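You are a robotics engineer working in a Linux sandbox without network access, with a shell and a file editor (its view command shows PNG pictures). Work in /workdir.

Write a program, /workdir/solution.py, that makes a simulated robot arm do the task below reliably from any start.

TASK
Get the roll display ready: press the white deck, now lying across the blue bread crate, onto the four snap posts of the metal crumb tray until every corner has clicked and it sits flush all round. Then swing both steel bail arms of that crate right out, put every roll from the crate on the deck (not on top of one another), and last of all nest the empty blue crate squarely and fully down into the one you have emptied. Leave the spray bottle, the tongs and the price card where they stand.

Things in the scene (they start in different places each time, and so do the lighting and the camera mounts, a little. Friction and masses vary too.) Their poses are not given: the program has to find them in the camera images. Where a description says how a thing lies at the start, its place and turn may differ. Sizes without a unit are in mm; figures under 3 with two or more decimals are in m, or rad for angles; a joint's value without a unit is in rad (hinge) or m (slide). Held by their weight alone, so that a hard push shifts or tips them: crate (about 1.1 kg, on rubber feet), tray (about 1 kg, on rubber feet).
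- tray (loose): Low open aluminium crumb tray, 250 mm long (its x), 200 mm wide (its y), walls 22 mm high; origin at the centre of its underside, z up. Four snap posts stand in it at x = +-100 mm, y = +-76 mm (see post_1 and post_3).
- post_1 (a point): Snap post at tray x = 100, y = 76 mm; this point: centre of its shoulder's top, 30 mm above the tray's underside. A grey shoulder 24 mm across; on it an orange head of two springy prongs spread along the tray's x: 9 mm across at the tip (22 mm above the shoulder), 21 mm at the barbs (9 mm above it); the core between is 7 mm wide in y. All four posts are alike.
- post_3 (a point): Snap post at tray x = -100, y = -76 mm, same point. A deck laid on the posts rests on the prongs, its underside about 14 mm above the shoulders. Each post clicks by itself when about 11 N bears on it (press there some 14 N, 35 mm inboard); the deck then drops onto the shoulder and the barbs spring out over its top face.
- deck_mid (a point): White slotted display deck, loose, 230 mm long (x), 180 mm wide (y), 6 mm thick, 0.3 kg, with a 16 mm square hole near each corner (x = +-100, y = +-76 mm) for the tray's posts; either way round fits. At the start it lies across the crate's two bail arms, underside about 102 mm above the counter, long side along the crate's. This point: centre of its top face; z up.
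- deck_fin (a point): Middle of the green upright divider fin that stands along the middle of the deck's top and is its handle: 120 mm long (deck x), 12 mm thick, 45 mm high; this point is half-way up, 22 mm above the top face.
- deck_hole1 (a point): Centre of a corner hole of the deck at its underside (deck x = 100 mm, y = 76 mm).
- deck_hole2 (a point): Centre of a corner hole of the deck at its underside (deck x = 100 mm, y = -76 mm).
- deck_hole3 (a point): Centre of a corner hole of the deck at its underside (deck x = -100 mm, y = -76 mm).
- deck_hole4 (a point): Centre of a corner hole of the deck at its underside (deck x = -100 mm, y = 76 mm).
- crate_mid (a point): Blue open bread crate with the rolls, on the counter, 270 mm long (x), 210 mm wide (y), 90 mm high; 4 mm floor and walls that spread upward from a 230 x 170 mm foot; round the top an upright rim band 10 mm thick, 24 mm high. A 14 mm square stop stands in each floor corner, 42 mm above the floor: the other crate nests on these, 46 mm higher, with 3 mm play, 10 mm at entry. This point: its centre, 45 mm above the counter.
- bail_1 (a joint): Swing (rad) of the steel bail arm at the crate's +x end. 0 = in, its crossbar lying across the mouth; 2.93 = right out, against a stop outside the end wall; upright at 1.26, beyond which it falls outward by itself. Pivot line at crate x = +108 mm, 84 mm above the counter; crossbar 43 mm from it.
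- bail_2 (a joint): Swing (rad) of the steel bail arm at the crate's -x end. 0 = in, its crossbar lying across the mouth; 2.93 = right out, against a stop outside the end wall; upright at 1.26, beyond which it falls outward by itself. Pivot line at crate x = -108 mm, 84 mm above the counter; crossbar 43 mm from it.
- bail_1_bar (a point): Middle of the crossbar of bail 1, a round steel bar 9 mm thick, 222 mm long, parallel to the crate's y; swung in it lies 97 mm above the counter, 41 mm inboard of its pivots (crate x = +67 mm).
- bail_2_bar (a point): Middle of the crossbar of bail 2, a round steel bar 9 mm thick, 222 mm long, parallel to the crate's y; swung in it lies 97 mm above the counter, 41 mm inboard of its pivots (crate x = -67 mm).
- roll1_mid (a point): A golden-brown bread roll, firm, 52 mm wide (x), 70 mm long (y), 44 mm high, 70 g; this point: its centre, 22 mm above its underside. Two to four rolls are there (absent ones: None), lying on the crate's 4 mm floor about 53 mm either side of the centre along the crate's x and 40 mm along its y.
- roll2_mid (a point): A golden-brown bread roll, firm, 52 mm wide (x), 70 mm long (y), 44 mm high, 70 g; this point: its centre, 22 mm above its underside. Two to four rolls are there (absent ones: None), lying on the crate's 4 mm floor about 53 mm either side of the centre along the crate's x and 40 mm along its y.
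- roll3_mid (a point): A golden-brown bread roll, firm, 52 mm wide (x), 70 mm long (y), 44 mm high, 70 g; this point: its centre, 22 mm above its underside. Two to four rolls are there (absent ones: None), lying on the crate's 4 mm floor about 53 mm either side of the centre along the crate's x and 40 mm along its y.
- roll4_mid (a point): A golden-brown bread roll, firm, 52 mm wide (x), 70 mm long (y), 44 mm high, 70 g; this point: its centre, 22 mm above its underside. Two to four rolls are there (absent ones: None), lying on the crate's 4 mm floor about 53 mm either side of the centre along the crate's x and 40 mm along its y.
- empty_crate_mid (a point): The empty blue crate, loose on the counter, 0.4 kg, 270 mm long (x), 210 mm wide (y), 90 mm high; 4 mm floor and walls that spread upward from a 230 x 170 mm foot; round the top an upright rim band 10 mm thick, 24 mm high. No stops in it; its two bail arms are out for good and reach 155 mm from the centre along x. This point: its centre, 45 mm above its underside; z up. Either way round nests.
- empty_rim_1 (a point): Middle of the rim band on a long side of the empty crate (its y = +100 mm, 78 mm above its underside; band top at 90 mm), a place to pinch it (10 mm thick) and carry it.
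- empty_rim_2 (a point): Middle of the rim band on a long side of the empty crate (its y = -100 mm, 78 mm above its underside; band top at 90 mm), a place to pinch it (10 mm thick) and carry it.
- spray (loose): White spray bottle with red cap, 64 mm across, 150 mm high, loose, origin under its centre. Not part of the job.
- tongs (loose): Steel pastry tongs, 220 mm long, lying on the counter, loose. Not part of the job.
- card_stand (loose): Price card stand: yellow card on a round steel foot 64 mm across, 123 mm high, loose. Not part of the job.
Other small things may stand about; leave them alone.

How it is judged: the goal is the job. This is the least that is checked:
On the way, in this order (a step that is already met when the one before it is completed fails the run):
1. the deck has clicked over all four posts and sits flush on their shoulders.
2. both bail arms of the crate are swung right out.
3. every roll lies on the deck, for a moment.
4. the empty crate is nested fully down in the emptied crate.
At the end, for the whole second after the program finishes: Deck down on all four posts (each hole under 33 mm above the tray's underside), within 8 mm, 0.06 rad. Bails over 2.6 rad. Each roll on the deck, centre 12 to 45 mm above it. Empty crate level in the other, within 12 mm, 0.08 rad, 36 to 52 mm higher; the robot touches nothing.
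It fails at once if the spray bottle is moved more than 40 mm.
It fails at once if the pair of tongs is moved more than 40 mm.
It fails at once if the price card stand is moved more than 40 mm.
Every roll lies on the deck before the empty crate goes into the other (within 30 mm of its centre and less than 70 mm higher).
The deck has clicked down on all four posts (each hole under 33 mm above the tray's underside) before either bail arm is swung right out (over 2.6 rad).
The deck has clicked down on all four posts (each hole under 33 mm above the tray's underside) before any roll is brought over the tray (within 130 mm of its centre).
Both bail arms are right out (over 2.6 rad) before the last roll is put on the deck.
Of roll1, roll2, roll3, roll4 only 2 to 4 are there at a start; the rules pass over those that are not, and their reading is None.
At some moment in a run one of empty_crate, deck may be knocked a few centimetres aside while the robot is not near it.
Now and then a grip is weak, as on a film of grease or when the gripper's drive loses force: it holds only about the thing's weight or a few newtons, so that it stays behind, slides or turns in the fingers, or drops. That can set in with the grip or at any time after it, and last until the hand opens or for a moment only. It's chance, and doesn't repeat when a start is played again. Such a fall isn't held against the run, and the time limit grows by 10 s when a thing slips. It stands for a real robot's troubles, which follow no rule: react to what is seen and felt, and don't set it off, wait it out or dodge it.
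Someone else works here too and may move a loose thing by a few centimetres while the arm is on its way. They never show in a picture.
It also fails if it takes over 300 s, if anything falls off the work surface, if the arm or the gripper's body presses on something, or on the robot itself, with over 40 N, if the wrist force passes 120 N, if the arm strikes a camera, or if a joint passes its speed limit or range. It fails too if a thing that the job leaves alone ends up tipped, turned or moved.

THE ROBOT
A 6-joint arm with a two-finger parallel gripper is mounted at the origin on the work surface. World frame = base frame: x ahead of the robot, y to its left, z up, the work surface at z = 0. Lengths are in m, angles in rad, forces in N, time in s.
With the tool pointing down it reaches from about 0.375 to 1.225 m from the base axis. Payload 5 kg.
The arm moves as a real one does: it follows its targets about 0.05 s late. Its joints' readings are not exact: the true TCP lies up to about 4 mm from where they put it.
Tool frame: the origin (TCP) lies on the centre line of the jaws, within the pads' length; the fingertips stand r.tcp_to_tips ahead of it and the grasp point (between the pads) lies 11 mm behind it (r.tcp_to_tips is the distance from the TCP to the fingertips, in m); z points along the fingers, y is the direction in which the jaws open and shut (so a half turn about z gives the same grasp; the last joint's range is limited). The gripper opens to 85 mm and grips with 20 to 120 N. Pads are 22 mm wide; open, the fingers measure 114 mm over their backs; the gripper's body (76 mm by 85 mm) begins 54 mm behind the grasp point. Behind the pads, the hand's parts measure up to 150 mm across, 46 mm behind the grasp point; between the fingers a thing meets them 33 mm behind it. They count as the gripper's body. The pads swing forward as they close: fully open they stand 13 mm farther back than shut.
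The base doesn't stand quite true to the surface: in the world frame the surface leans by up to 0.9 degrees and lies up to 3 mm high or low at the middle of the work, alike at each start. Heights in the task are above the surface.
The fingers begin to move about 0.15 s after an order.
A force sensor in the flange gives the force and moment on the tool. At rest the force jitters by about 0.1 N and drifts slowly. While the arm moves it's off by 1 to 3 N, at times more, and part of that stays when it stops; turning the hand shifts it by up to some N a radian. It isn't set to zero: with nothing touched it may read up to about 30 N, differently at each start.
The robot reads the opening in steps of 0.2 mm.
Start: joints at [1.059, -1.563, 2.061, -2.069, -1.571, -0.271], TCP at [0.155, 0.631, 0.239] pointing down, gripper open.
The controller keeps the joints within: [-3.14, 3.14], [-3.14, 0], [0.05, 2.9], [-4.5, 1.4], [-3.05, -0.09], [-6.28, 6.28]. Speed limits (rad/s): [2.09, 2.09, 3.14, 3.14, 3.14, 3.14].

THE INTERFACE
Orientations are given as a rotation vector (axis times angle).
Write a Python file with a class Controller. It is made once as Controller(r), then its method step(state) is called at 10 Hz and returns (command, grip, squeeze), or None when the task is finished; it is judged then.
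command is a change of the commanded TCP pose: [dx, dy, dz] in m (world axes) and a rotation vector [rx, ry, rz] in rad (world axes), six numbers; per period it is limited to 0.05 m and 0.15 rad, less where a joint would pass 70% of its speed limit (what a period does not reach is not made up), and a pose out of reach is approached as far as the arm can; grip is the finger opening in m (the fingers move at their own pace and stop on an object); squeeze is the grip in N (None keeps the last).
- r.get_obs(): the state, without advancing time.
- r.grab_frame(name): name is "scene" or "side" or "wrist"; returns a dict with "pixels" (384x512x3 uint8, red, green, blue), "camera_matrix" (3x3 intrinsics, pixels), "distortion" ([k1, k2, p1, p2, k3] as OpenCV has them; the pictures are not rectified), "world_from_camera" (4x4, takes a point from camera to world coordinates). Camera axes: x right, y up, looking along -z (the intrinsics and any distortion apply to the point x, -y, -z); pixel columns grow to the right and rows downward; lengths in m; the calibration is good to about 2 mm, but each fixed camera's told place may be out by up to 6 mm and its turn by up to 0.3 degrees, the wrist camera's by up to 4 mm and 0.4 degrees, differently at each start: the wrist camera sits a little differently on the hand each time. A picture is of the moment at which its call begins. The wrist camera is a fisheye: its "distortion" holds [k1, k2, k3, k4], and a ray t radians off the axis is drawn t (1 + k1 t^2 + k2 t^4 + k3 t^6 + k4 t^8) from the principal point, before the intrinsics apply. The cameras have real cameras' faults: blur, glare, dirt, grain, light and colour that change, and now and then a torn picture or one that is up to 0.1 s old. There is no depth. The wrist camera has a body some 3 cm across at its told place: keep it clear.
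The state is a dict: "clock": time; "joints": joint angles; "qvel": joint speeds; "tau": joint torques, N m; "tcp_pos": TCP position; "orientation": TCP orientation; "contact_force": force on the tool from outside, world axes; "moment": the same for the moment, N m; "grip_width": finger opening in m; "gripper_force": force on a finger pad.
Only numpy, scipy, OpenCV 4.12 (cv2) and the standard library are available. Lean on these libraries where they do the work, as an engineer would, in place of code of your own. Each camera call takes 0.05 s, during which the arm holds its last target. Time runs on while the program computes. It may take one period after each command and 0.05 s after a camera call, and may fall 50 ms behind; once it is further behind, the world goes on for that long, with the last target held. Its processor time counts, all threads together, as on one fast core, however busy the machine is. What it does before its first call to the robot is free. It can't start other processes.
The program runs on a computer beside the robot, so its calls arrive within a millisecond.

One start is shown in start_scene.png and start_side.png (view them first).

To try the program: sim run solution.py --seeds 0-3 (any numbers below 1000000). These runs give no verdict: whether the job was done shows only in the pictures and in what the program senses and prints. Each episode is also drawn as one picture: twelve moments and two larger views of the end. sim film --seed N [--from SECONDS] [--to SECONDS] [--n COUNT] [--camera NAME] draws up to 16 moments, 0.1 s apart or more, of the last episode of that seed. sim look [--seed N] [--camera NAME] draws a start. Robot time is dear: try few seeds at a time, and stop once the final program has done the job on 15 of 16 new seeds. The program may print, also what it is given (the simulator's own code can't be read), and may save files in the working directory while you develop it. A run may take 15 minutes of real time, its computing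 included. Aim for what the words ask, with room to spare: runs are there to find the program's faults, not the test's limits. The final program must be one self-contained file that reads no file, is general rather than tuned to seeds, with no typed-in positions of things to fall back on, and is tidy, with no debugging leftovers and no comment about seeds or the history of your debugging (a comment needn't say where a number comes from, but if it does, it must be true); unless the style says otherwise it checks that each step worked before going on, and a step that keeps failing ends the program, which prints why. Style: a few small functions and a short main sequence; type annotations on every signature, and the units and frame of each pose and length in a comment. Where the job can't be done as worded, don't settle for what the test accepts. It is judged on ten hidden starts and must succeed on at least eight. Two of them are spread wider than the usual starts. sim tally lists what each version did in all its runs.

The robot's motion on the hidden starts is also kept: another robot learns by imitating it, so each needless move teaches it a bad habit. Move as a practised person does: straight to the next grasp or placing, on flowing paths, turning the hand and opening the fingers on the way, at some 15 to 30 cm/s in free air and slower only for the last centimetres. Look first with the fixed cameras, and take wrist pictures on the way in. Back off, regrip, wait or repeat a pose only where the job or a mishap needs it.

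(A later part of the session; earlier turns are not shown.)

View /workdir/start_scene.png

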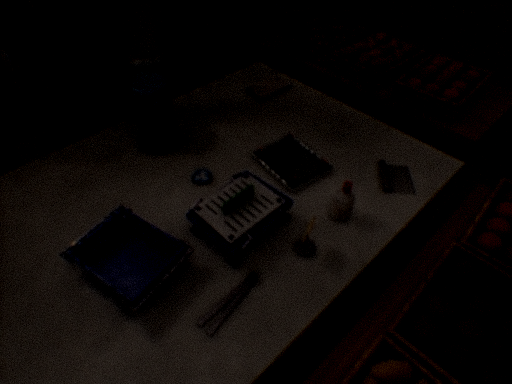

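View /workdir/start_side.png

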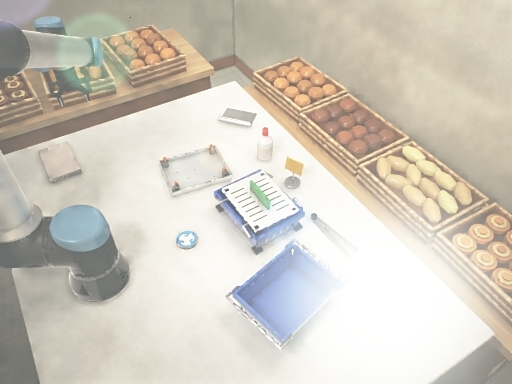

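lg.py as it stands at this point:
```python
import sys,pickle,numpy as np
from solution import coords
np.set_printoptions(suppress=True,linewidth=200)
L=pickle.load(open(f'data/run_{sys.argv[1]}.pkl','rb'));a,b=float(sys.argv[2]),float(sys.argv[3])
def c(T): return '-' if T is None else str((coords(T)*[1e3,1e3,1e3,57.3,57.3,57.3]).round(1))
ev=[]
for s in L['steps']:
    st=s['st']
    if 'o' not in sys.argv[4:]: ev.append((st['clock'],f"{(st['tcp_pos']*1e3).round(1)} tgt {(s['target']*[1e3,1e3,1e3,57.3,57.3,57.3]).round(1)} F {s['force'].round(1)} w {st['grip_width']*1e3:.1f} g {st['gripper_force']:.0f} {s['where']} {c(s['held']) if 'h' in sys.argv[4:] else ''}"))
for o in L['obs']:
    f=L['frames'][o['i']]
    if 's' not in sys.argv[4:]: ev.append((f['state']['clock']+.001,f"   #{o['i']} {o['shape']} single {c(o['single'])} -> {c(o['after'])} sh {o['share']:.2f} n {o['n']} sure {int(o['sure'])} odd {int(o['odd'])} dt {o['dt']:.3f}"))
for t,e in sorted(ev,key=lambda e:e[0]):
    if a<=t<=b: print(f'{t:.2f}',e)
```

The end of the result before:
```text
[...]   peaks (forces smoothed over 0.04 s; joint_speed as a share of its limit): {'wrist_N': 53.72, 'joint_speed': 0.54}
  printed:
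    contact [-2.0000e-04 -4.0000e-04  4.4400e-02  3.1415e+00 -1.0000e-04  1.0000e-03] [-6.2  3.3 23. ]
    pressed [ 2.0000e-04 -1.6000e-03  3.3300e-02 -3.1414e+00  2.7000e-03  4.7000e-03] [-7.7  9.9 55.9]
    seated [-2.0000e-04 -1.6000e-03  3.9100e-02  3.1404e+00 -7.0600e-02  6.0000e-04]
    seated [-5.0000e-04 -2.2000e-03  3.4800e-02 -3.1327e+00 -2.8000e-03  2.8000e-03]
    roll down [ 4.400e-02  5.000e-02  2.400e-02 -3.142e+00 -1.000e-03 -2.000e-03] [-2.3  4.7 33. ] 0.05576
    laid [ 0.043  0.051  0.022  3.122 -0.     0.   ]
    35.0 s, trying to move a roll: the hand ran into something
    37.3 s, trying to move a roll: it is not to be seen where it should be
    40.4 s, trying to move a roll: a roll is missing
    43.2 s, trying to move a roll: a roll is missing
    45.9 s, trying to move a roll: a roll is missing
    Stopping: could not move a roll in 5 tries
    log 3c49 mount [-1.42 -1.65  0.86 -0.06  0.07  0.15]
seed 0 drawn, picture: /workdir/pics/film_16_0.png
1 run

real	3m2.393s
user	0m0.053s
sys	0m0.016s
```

```bash
cd /workdir; python3 lg.py 3c49 9.5 12.6 s| cut -c1-125 | sed 's/fit_deck//' ; python3 lg.py 3c49 12 38 o | cut -c1-150 | awk '{print}' | sed 's/single//; s/  */ /g'
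```

View /workdir/pics/film_16_0.png

```text
9.53 [ 520.3 -391.    75. ] tgt [ 520.5 -390.8   71.3    4.5   -0.7    0.4] F [-5.4 -0.5  3.8] w 11.1 g 69 /snap_deck
9.62 [ 520.2 -390.8   72.2] tgt [ 520.5 -390.8   68.8    4.5   -0.7    0.4] F [-4.   0.2  5. ] w 11.1 g 69 /snap_deck
9.72 [ 520.1 -390.8   69.7] tgt [ 520.5 -390.8   66.3    4.5   -0.7    0.4] F [-4.1 -0.4  3.7] w 11.1 g 69 /snap_deck
9.82 [ 520.2 -390.9   67.3] tgt [ 520.5 -390.8   64.4    4.5   -0.7    0.4] F [-4.1  0.7 10.3] w 11.1 g 70 /snap_deck
9.93 [ 520.5 -391.3   65.7] tgt [ 520.4 -390.8   63.1    4.5   -0.7    0.4] F [-6.2  3.3 23. ] w 11.1 g 71 /snap_deck
10.03 [ 520.7 -391.6   64.8] tgt [ 520.2 -390.7   62.1    4.5   -0.7    0.4] F [-9.9  5.8 33.8] w 11.1 g 74 /snap_dec
10.12 [ 520.7 -391.9   64. ] tgt [ 520.  -390.7   60.6    4.5   -0.7    0.4] F [-8.  -1.8 18.6] w 11.1 g 71 /snap_dec
10.22 [ 520.4 -391.8   62.4] tgt [ 519.8 -390.7   59.4    4.5   -0.7    0.4] F [-11.    0.1  24.8] w 11.1 g 72 /snap_
10.32 [ 520.2 -391.7   61. ] tgt [ 519.8 -390.7   57.9    4.5   -0.7    0.4] F [-1.5 -3.1  9.3] w 11.1 g 70 /snap_dec
10.43 [ 520.2 -391.5   59.4] tgt [ 519.8 -390.7   56.4    4.5   -0.7    0.4] F [ 1.3 -1.1 12.4] w 11.1 g 70 /snap_dec
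10.53 [ 520.  -391.1   57.4] tgt [ 519.8 -390.7   54.9    4.5   -0.7    0.4] F [-2.1  1.1 13.2] w 11.1 g 71 /snap_dec
10.62 [ 520.1 -391.1   56. ] tgt [ 519.8 -390.7   53.4    4.5   -0.7    0.4] F [1.6 0.2 6.2] w 11.1 g 70 /snap_deck/p
10.72 [ 520.2 -391.3   54.9] tgt [ 519.7 -390.6   52.4    4.5   -0.7    0.4] F [-4.5  6.2 34.4] w 11.1 g 75 /snap_dec
10.82 [ 520.8 -392.    54.7] tgt [ 519.6 -390.4   51.8    4.5   -0.7    0.4] F [-7.5  9.1 50.5] w 11.1 g 77 /snap_dec
10.93 [ 521.  -392.3   54.6] tgt [ 521.  -392.3   54.6    4.5   -0.9    0.1] F [-7.7  9.9 55.9] w 11.1 g 78 /snap_dec
11.03 [ 521.3 -392.6   55.1] tgt [ 521.  -392.3   54.6    4.5   -0.9    0.1] F [-1.4  3.7 14.6] w 11.1 g 72 /snap_dec
11.12 [ 521.2 -392.5   55. ] tgt [ 521.  -392.3   54.6    4.5   -0.9    0.1] F [0.2 0.5 3.2] w 17.0 g 0 /snap_deck/re
11.22 [ 521.  -392.3   54.7] tgt [ 521.  -392.3   54.6    4.5   -0.9    0.1] F [0.3 0.6 3.2] w 32.0 g 0 /snap_deck/re
11.32 [ 521.  -392.3   54.6] tgt [ 521.  -392.3   60.8    4.5   -0.9    0.1] F [-0.2  0.7  2.9] w 40.0 g 0 /snap_deck
11.43 [ 520.8 -392.1   57.7] tgt [ 521.  -392.3   73.3    4.5   -0.9    0.1] F [ 0.7 -0.1  1.6] w 40.0 g 0 /snap_deck
11.53 [ 520.8 -392.1   67.2] tgt [ 521.  -392.3   92.1    4.5   -0.9    0.1] F [0.2 0.6 2.2] w 40.0 g 0 /snap_deck/re
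11.62 [ 520.9 -392.2   83.1] tgt [ 521.  -392.3  117.1    4.5   -0.9    0.1] F [-0.1  0.   3.2] w 40.0 g 0 /snap_deck
11.72 [ 520.9 -392.2  105.3] tgt [ 521.  -392.3  142.1    4.5   -0.9    0.1] F [ 0.7 -0.3  3.6] w 40.0 g 0 /snap_deck
11.82 [ 521.1 -392.4  130.6] tgt [ 521.  -392.3  160.8    4.5   -0.9    0.1] F [-0.4 -0.1  3.5] w 40.0 g 0 /seat_corn
11.97 [ 520.9 -392.2  152.2] tgt [ 516.6 -395.9  171.8    4.5   -0.8    0.1] F [ 0.4 -0.3  1.2] w 40.0 g 0 /seat_corn
12.12 [ 518.6 -394.1  166.9] tgt [ 507.9 -403.   174.8    4.5   -0.7    0.1] F [1.3 0.4 2. ] w 40.0 g 0 /seat_corners
12.22 [ 512.1 -399.9  173.9] tgt [ 494.7 -413.6  170.1    4.5   -0.5    0.1] F [0.7 1.1 4. ] w 34.0 g 0 /seat_corners
12.32 [ 501.  -409.   172.9] tgt [ 477.1 -427.8  163.8    4.5   -0.3    0. ] F [0.5 1.7 3.8] w 19.3 g 0 /seat_corners
12.43 [ 485.3 -421.4  166.9] tgt [ 464.  -438.5  155.3    4.5   -0.2    0. ] F [1.  1.7 2.9] w 4.3 g 0 /seat_corners/
12.53 [ 470.  -433.9  159.3] tgt [ 455.2 -445.6  144.6    4.5   -0.1    0. ] F [0.2 1.6 3.3] w 0.0 g 0 /seat_corners/
15.03 #26 deck [ 521.2 -392.6 39.1 -175. 0.3 0.2] -> [ 521.2 -392.6 39.1 -175. 0.3 0.2] sh 0.93 n 182 sure 0 odd 0 dt 0.08
15.18 #27 deck [ 521. -392.4 39. -175. 0.2 0.2] -> [ 521.1 -392.5 39.1 -175. 0.2 0.2] sh 0.97 n 196 sure 1 odd 0 dt 0.07
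15.83 #28 crate [569. -77.7 -3.9 82.2 -0.2 -0.4] -> [569. -77.7 -3.9 82.2 -0.2 -0.4] sh 0.76 n 124 sure 0 odd 0 dt 0.044
16.08 #29 crate [569.5 -77.9 -5. 82.3 -0.2 -0.4] -> [569.2 -79.1 -3.4 82.2 -0.1 -0.5] sh 0.94 n 134 sure 1 odd 0 dt 0.048
16.33 #30 crate [568.8 -84.3 -4.2 82.3 -0.1 -0.6] -> [569.1 -81.2 -2.5 82.2 -0.2 -0.5] sh 0.95 n 109 sure 1 odd 0 dt 0.024
16.58 #31 crate [568.6 -87.2 -3. 82.5 -0.2 -0.7] -> [568.7 -86.6 0.2 82.1 -0.2 -0.6] sh 0.98 n 84 sure 1 odd 0 dt 0.032
16.73 #32 crate [568.8 -88.1 -3.2 82.4 -0.2 -0.6] -> [568.6 -87.4 -0.3 82.2 -0.2 -0.6] sh 0.94 n 81 sure 1 odd 0 dt 0.048
17.18 #33 crate [568.8 -88.3 -2.8 82.2 -0.2 -0.6] -> [568.8 -87.7 -0.5 82.2 -0.2 -0.6] sh 0.96 n 78 sure 1 odd 0 dt 0.048
18.83 #34 crate [568.5 -85.7 -2.3 82.2 -0.1 -0.7] -> [568.8 -87.4 -0.1 82.2 -0. -0.7] sh 0.99 n 90 sure 1 odd 0 dt 0.044
18.98 #35 crate [567.9 -87.3 -0.3 82.2 0.1 -0.6] -> [567.9 -87.3 -0.3 82.2 0.1 -0.6] sh 0.99 n 94 sure 0 odd 0 dt 0.040
19.23 #36 crate [568.1 -87.7 -1.6 82.3 0.1 -0.7] -> [568. -87.6 -0.4 82.2 0.1 -0.6] sh 0.99 n 93 sure 1 odd 0 dt 0.048
19.48 #37 crate [568.2 -88.2 -1.4 82.5 0. -0.7] -> [568.2 -87.7 -0.3 82.3 0.1 -0.6] sh 0.92 n 83 sure 1 odd 0 dt 0.076
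19.73 #38 crate [568.7 -88.1 -0.9 82.3 0.1 -0.7] -> [568.4 -87.9 0. 82.3 0.1 -0.7] sh 0.90 n 86 sure 1 odd 0 dt 0.052
19.98 #39 crate [568.9 -88.1 0. 82.2 0.1 -0.7] -> [568.5 -88.1 0.6 82.3 0.2 -0.6] sh 0.87 n 89 sure 1 odd 0 dt 0.049
20.13 #40 crate [568.7 -87.7 0.6 82.1 0.2 -0.6] -> [568.6 -88.2 0.9 82.2 0.2 -0.6] sh 0.87 n 90 sure 1 odd 0 dt 0.092
20.58 #41 crate [569.2 -90.5 -2.7 82.1 0.2 -0.4] -> [568.7 -88.2 1. 82.2 0.2 -0.5] sh 0.93 n 90 sure 1 odd 0 dt 0.064
22.23 #42 crate [569.8 -88.1 1.8 82.2 0.3 -0.6] -> [568.7 -88.1 1.2 82.2 0.3 -0.5] sh 0.98 n 102 sure 1 odd 0 dt 0.040
22.38 #43 roll [535.9 -27.8 30.6 77.2 0.3 -0.3] -> [535.9 -27.8 30.6 77.3 0.3 -0.3] sh 1.00 n 37 sure 0 odd 0 dt 0.032
22.63 #44 roll [535.9 -27.5 31.3 76.8 0.3 -0.3] -> [535.8 -27.8 30.7 77.3 0.3 -0.3] sh 1.00 n 32 sure 1 odd 0 dt 0.023
22.88 #45 roll [535.7 -27.5 31.4 79.3 0.4 -0.3] -> [535.8 -27.6 31.1 78. 0.3 -0.3] sh 1.00 n 34 sure 1 odd 0 dt 0.028
23.03 #46 roll [535.9 -27.7 31.5 78.8 0.3 -0.3] -> [535.7 -27.6 31. 78.3 0.3 -0.3] sh 0.97 n 40 sure 1 odd 0 dt 0.032
23.18 #47 roll [535.8 -27.6 31.2 78.4 0.3 -0.3] -> [535.8 -27.6 31.1 78.2 0.3 -0.3] sh 0.96 n 45 sure 1 odd 0 dt 0.028
23.93 #48 roll [536. -27.4 32.5 78.2 0.3 -0.2] -> [535.9 -27.6 31.7 78.2 0.3 -0.3] sh 0.93 n 46 sure 1 odd 0 dt 0.028
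26.28 #49 deck [ 523.5 -393.1 38.2 -175.4 0.4 0. ] -> [ 523.5 -393.1 38.2 -175.4 0.4 0. ] sh 1.00 n 196 sure 0 odd 0 dt 0.08
26.53 #50 deck [ 523.6 -392.5 38.2 -175.3 0.4 0. ] -> [ 523.5 -392.8 38.3 -175.4 0.4 0. ] sh 1.00 n 195 sure 1 odd 0 dt 0.10
26.78 #51 deck [ 523.6 -392.1 38.1 -175.2 0.4 -0. ] -> [ 523.5 -392.6 38.4 -175.3 0.4 0. ] sh 0.98 n 128 sure 1 odd 0 dt 0.08
28.83 #52 roll [ 484.8 -446.5 60.4 3.6 -0.4 0. ] -> [ 484.8 -446.5 60.4 3.6 -0.4 0. ] sh 0.87 n 39 sure 0 odd 0 dt 0.032
29.58 #53 roll - -> [ 519.2 -134.4 28.7 79.3 0.3 -0.5] sh 0.00 n 0 sure 0 odd 0 dt 0.012
29.83 #54 roll [ 591.2 -129.2 29.4 85.7 0.4 -0.5] -> [ 591.2 -129.2 29.4 86.6 0.4 -0.5] sh 1.00 n 33 sure 0 odd 0 dt 0.028
30.08 #55 roll [ 597.4 -141.4 29.7 83.4 0.4 -0.5] -> [ 591.2 -129.2 29.4 86.6 0.4 -0.5] sh 0.98 n 46 sure 0 odd 1 dt 0.032
30.33 #56 roll [ 596.8 -143.8 29.7 85.6 0.4 -0.5] -> [ 596.8 -143.8 29.5 85.5 0.4 -0.5] sh 1.00 n 46 sure 1 odd 0 dt 0.036
30.48 #57 roll [ 596.8 -144.6 29.8 84.7 0.4 -0.5] -> [ 596.8 -144.3 30. 85.1 0.4 -0.5] sh 1.00 n 46 sure 1 odd 0 dt 0.028
30.63 #58 roll [ 597.6 -143.4 29.9 81.1 0.4 -0.6] -> [ 596.8 -144.1 29.4 84.8 0.4 -0.5] sh 0.96 n 46 sure 1 odd 0 dt 0.040
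31.38 #59 roll [ 596.8 -144.8 30.4 83.8 0.4 -0.5] -> [ 596.9 -144.5 30.5 84.4 0.4 -0.5] sh 0.91 n 41 sure 1 odd 0 dt 0.025
33.43 #60 deck [ 523.9 -392.4 39. -175.3 0.4 0. ] -> [ 523.9 -392.4 39. -175.3 0.4 0. ] sh 0.98 n 155 sure 0 odd 0 dt 0.10
33.68 #61 deck [ 523.9 -391.3 39.2 -175.3 0.4 0. ] -> [ 523.9 -391.8 39.3 -175.3 0.4 0. ] sh 0.99 n 125 sure 1 odd 0 dt 0.06
33.93 #62 deck [ 524.1 -391.5 39.2 -175.2 0.4 0. ] -> [ 524. -391.7 39.4 -175.3 0.4 0. ] sh 1.00 n 73 sure 1 odd 0 dt 0.092
35.98 #63 deck [ 526.5 -412.7 40. -175.8 0.4 0. ] -> [ 526.5 -412.7 40. -175.8 0.4 0. ] sh 0.61 n 29 sure 0 odd 0 dt 0.064
36.13 #64 deck - -> [ 526.5 -412.7 40. -175.8 0.4 0. ] sh 0.00 n 0 sure 0 odd 0 dt 0.092
36.28 #65 deck - -> [ 526.5 -412.7 40. -175.8 0.4 0. ] sh 0.00 n 0 sure 0 odd 0 dt 0.115
36.43 #66 deck - -> [ 526.5 -412.7 40. -175.8 0.4 0. ] sh 0.00 n 0 sure 0 odd 0 dt 0.056
36.58 #67 deck - -> [ 526.5 -412.7 40. -175.8 0.4 0. ] sh 0.00 n 0 sure 0 odd 0 dt 0.036
36.73 #68 deck - -> [ 526.5 -412.7 40. -175.8 0.4 0. ] sh 0.00 n 0 sure 0 odd 0 dt 0.030
36.88 #69 deck - -> [ 526.5 -412.7 40. -175.8 0.4 0. ] sh 0.00 n 0 sure 0 odd 0 dt 0.072
37.03 #70 deck - -> [ 526.5 -412.7 40. -175.8 0.4 0. ] sh 0.00 n 0 sure 0 odd 0 dt 0.016
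37.18 #71 deck - -> [ 526.5 -412.7 40. -175.8 0.4 0. ] sh 0.00 n 0 sure 0 odd 0 dt 0.020
```

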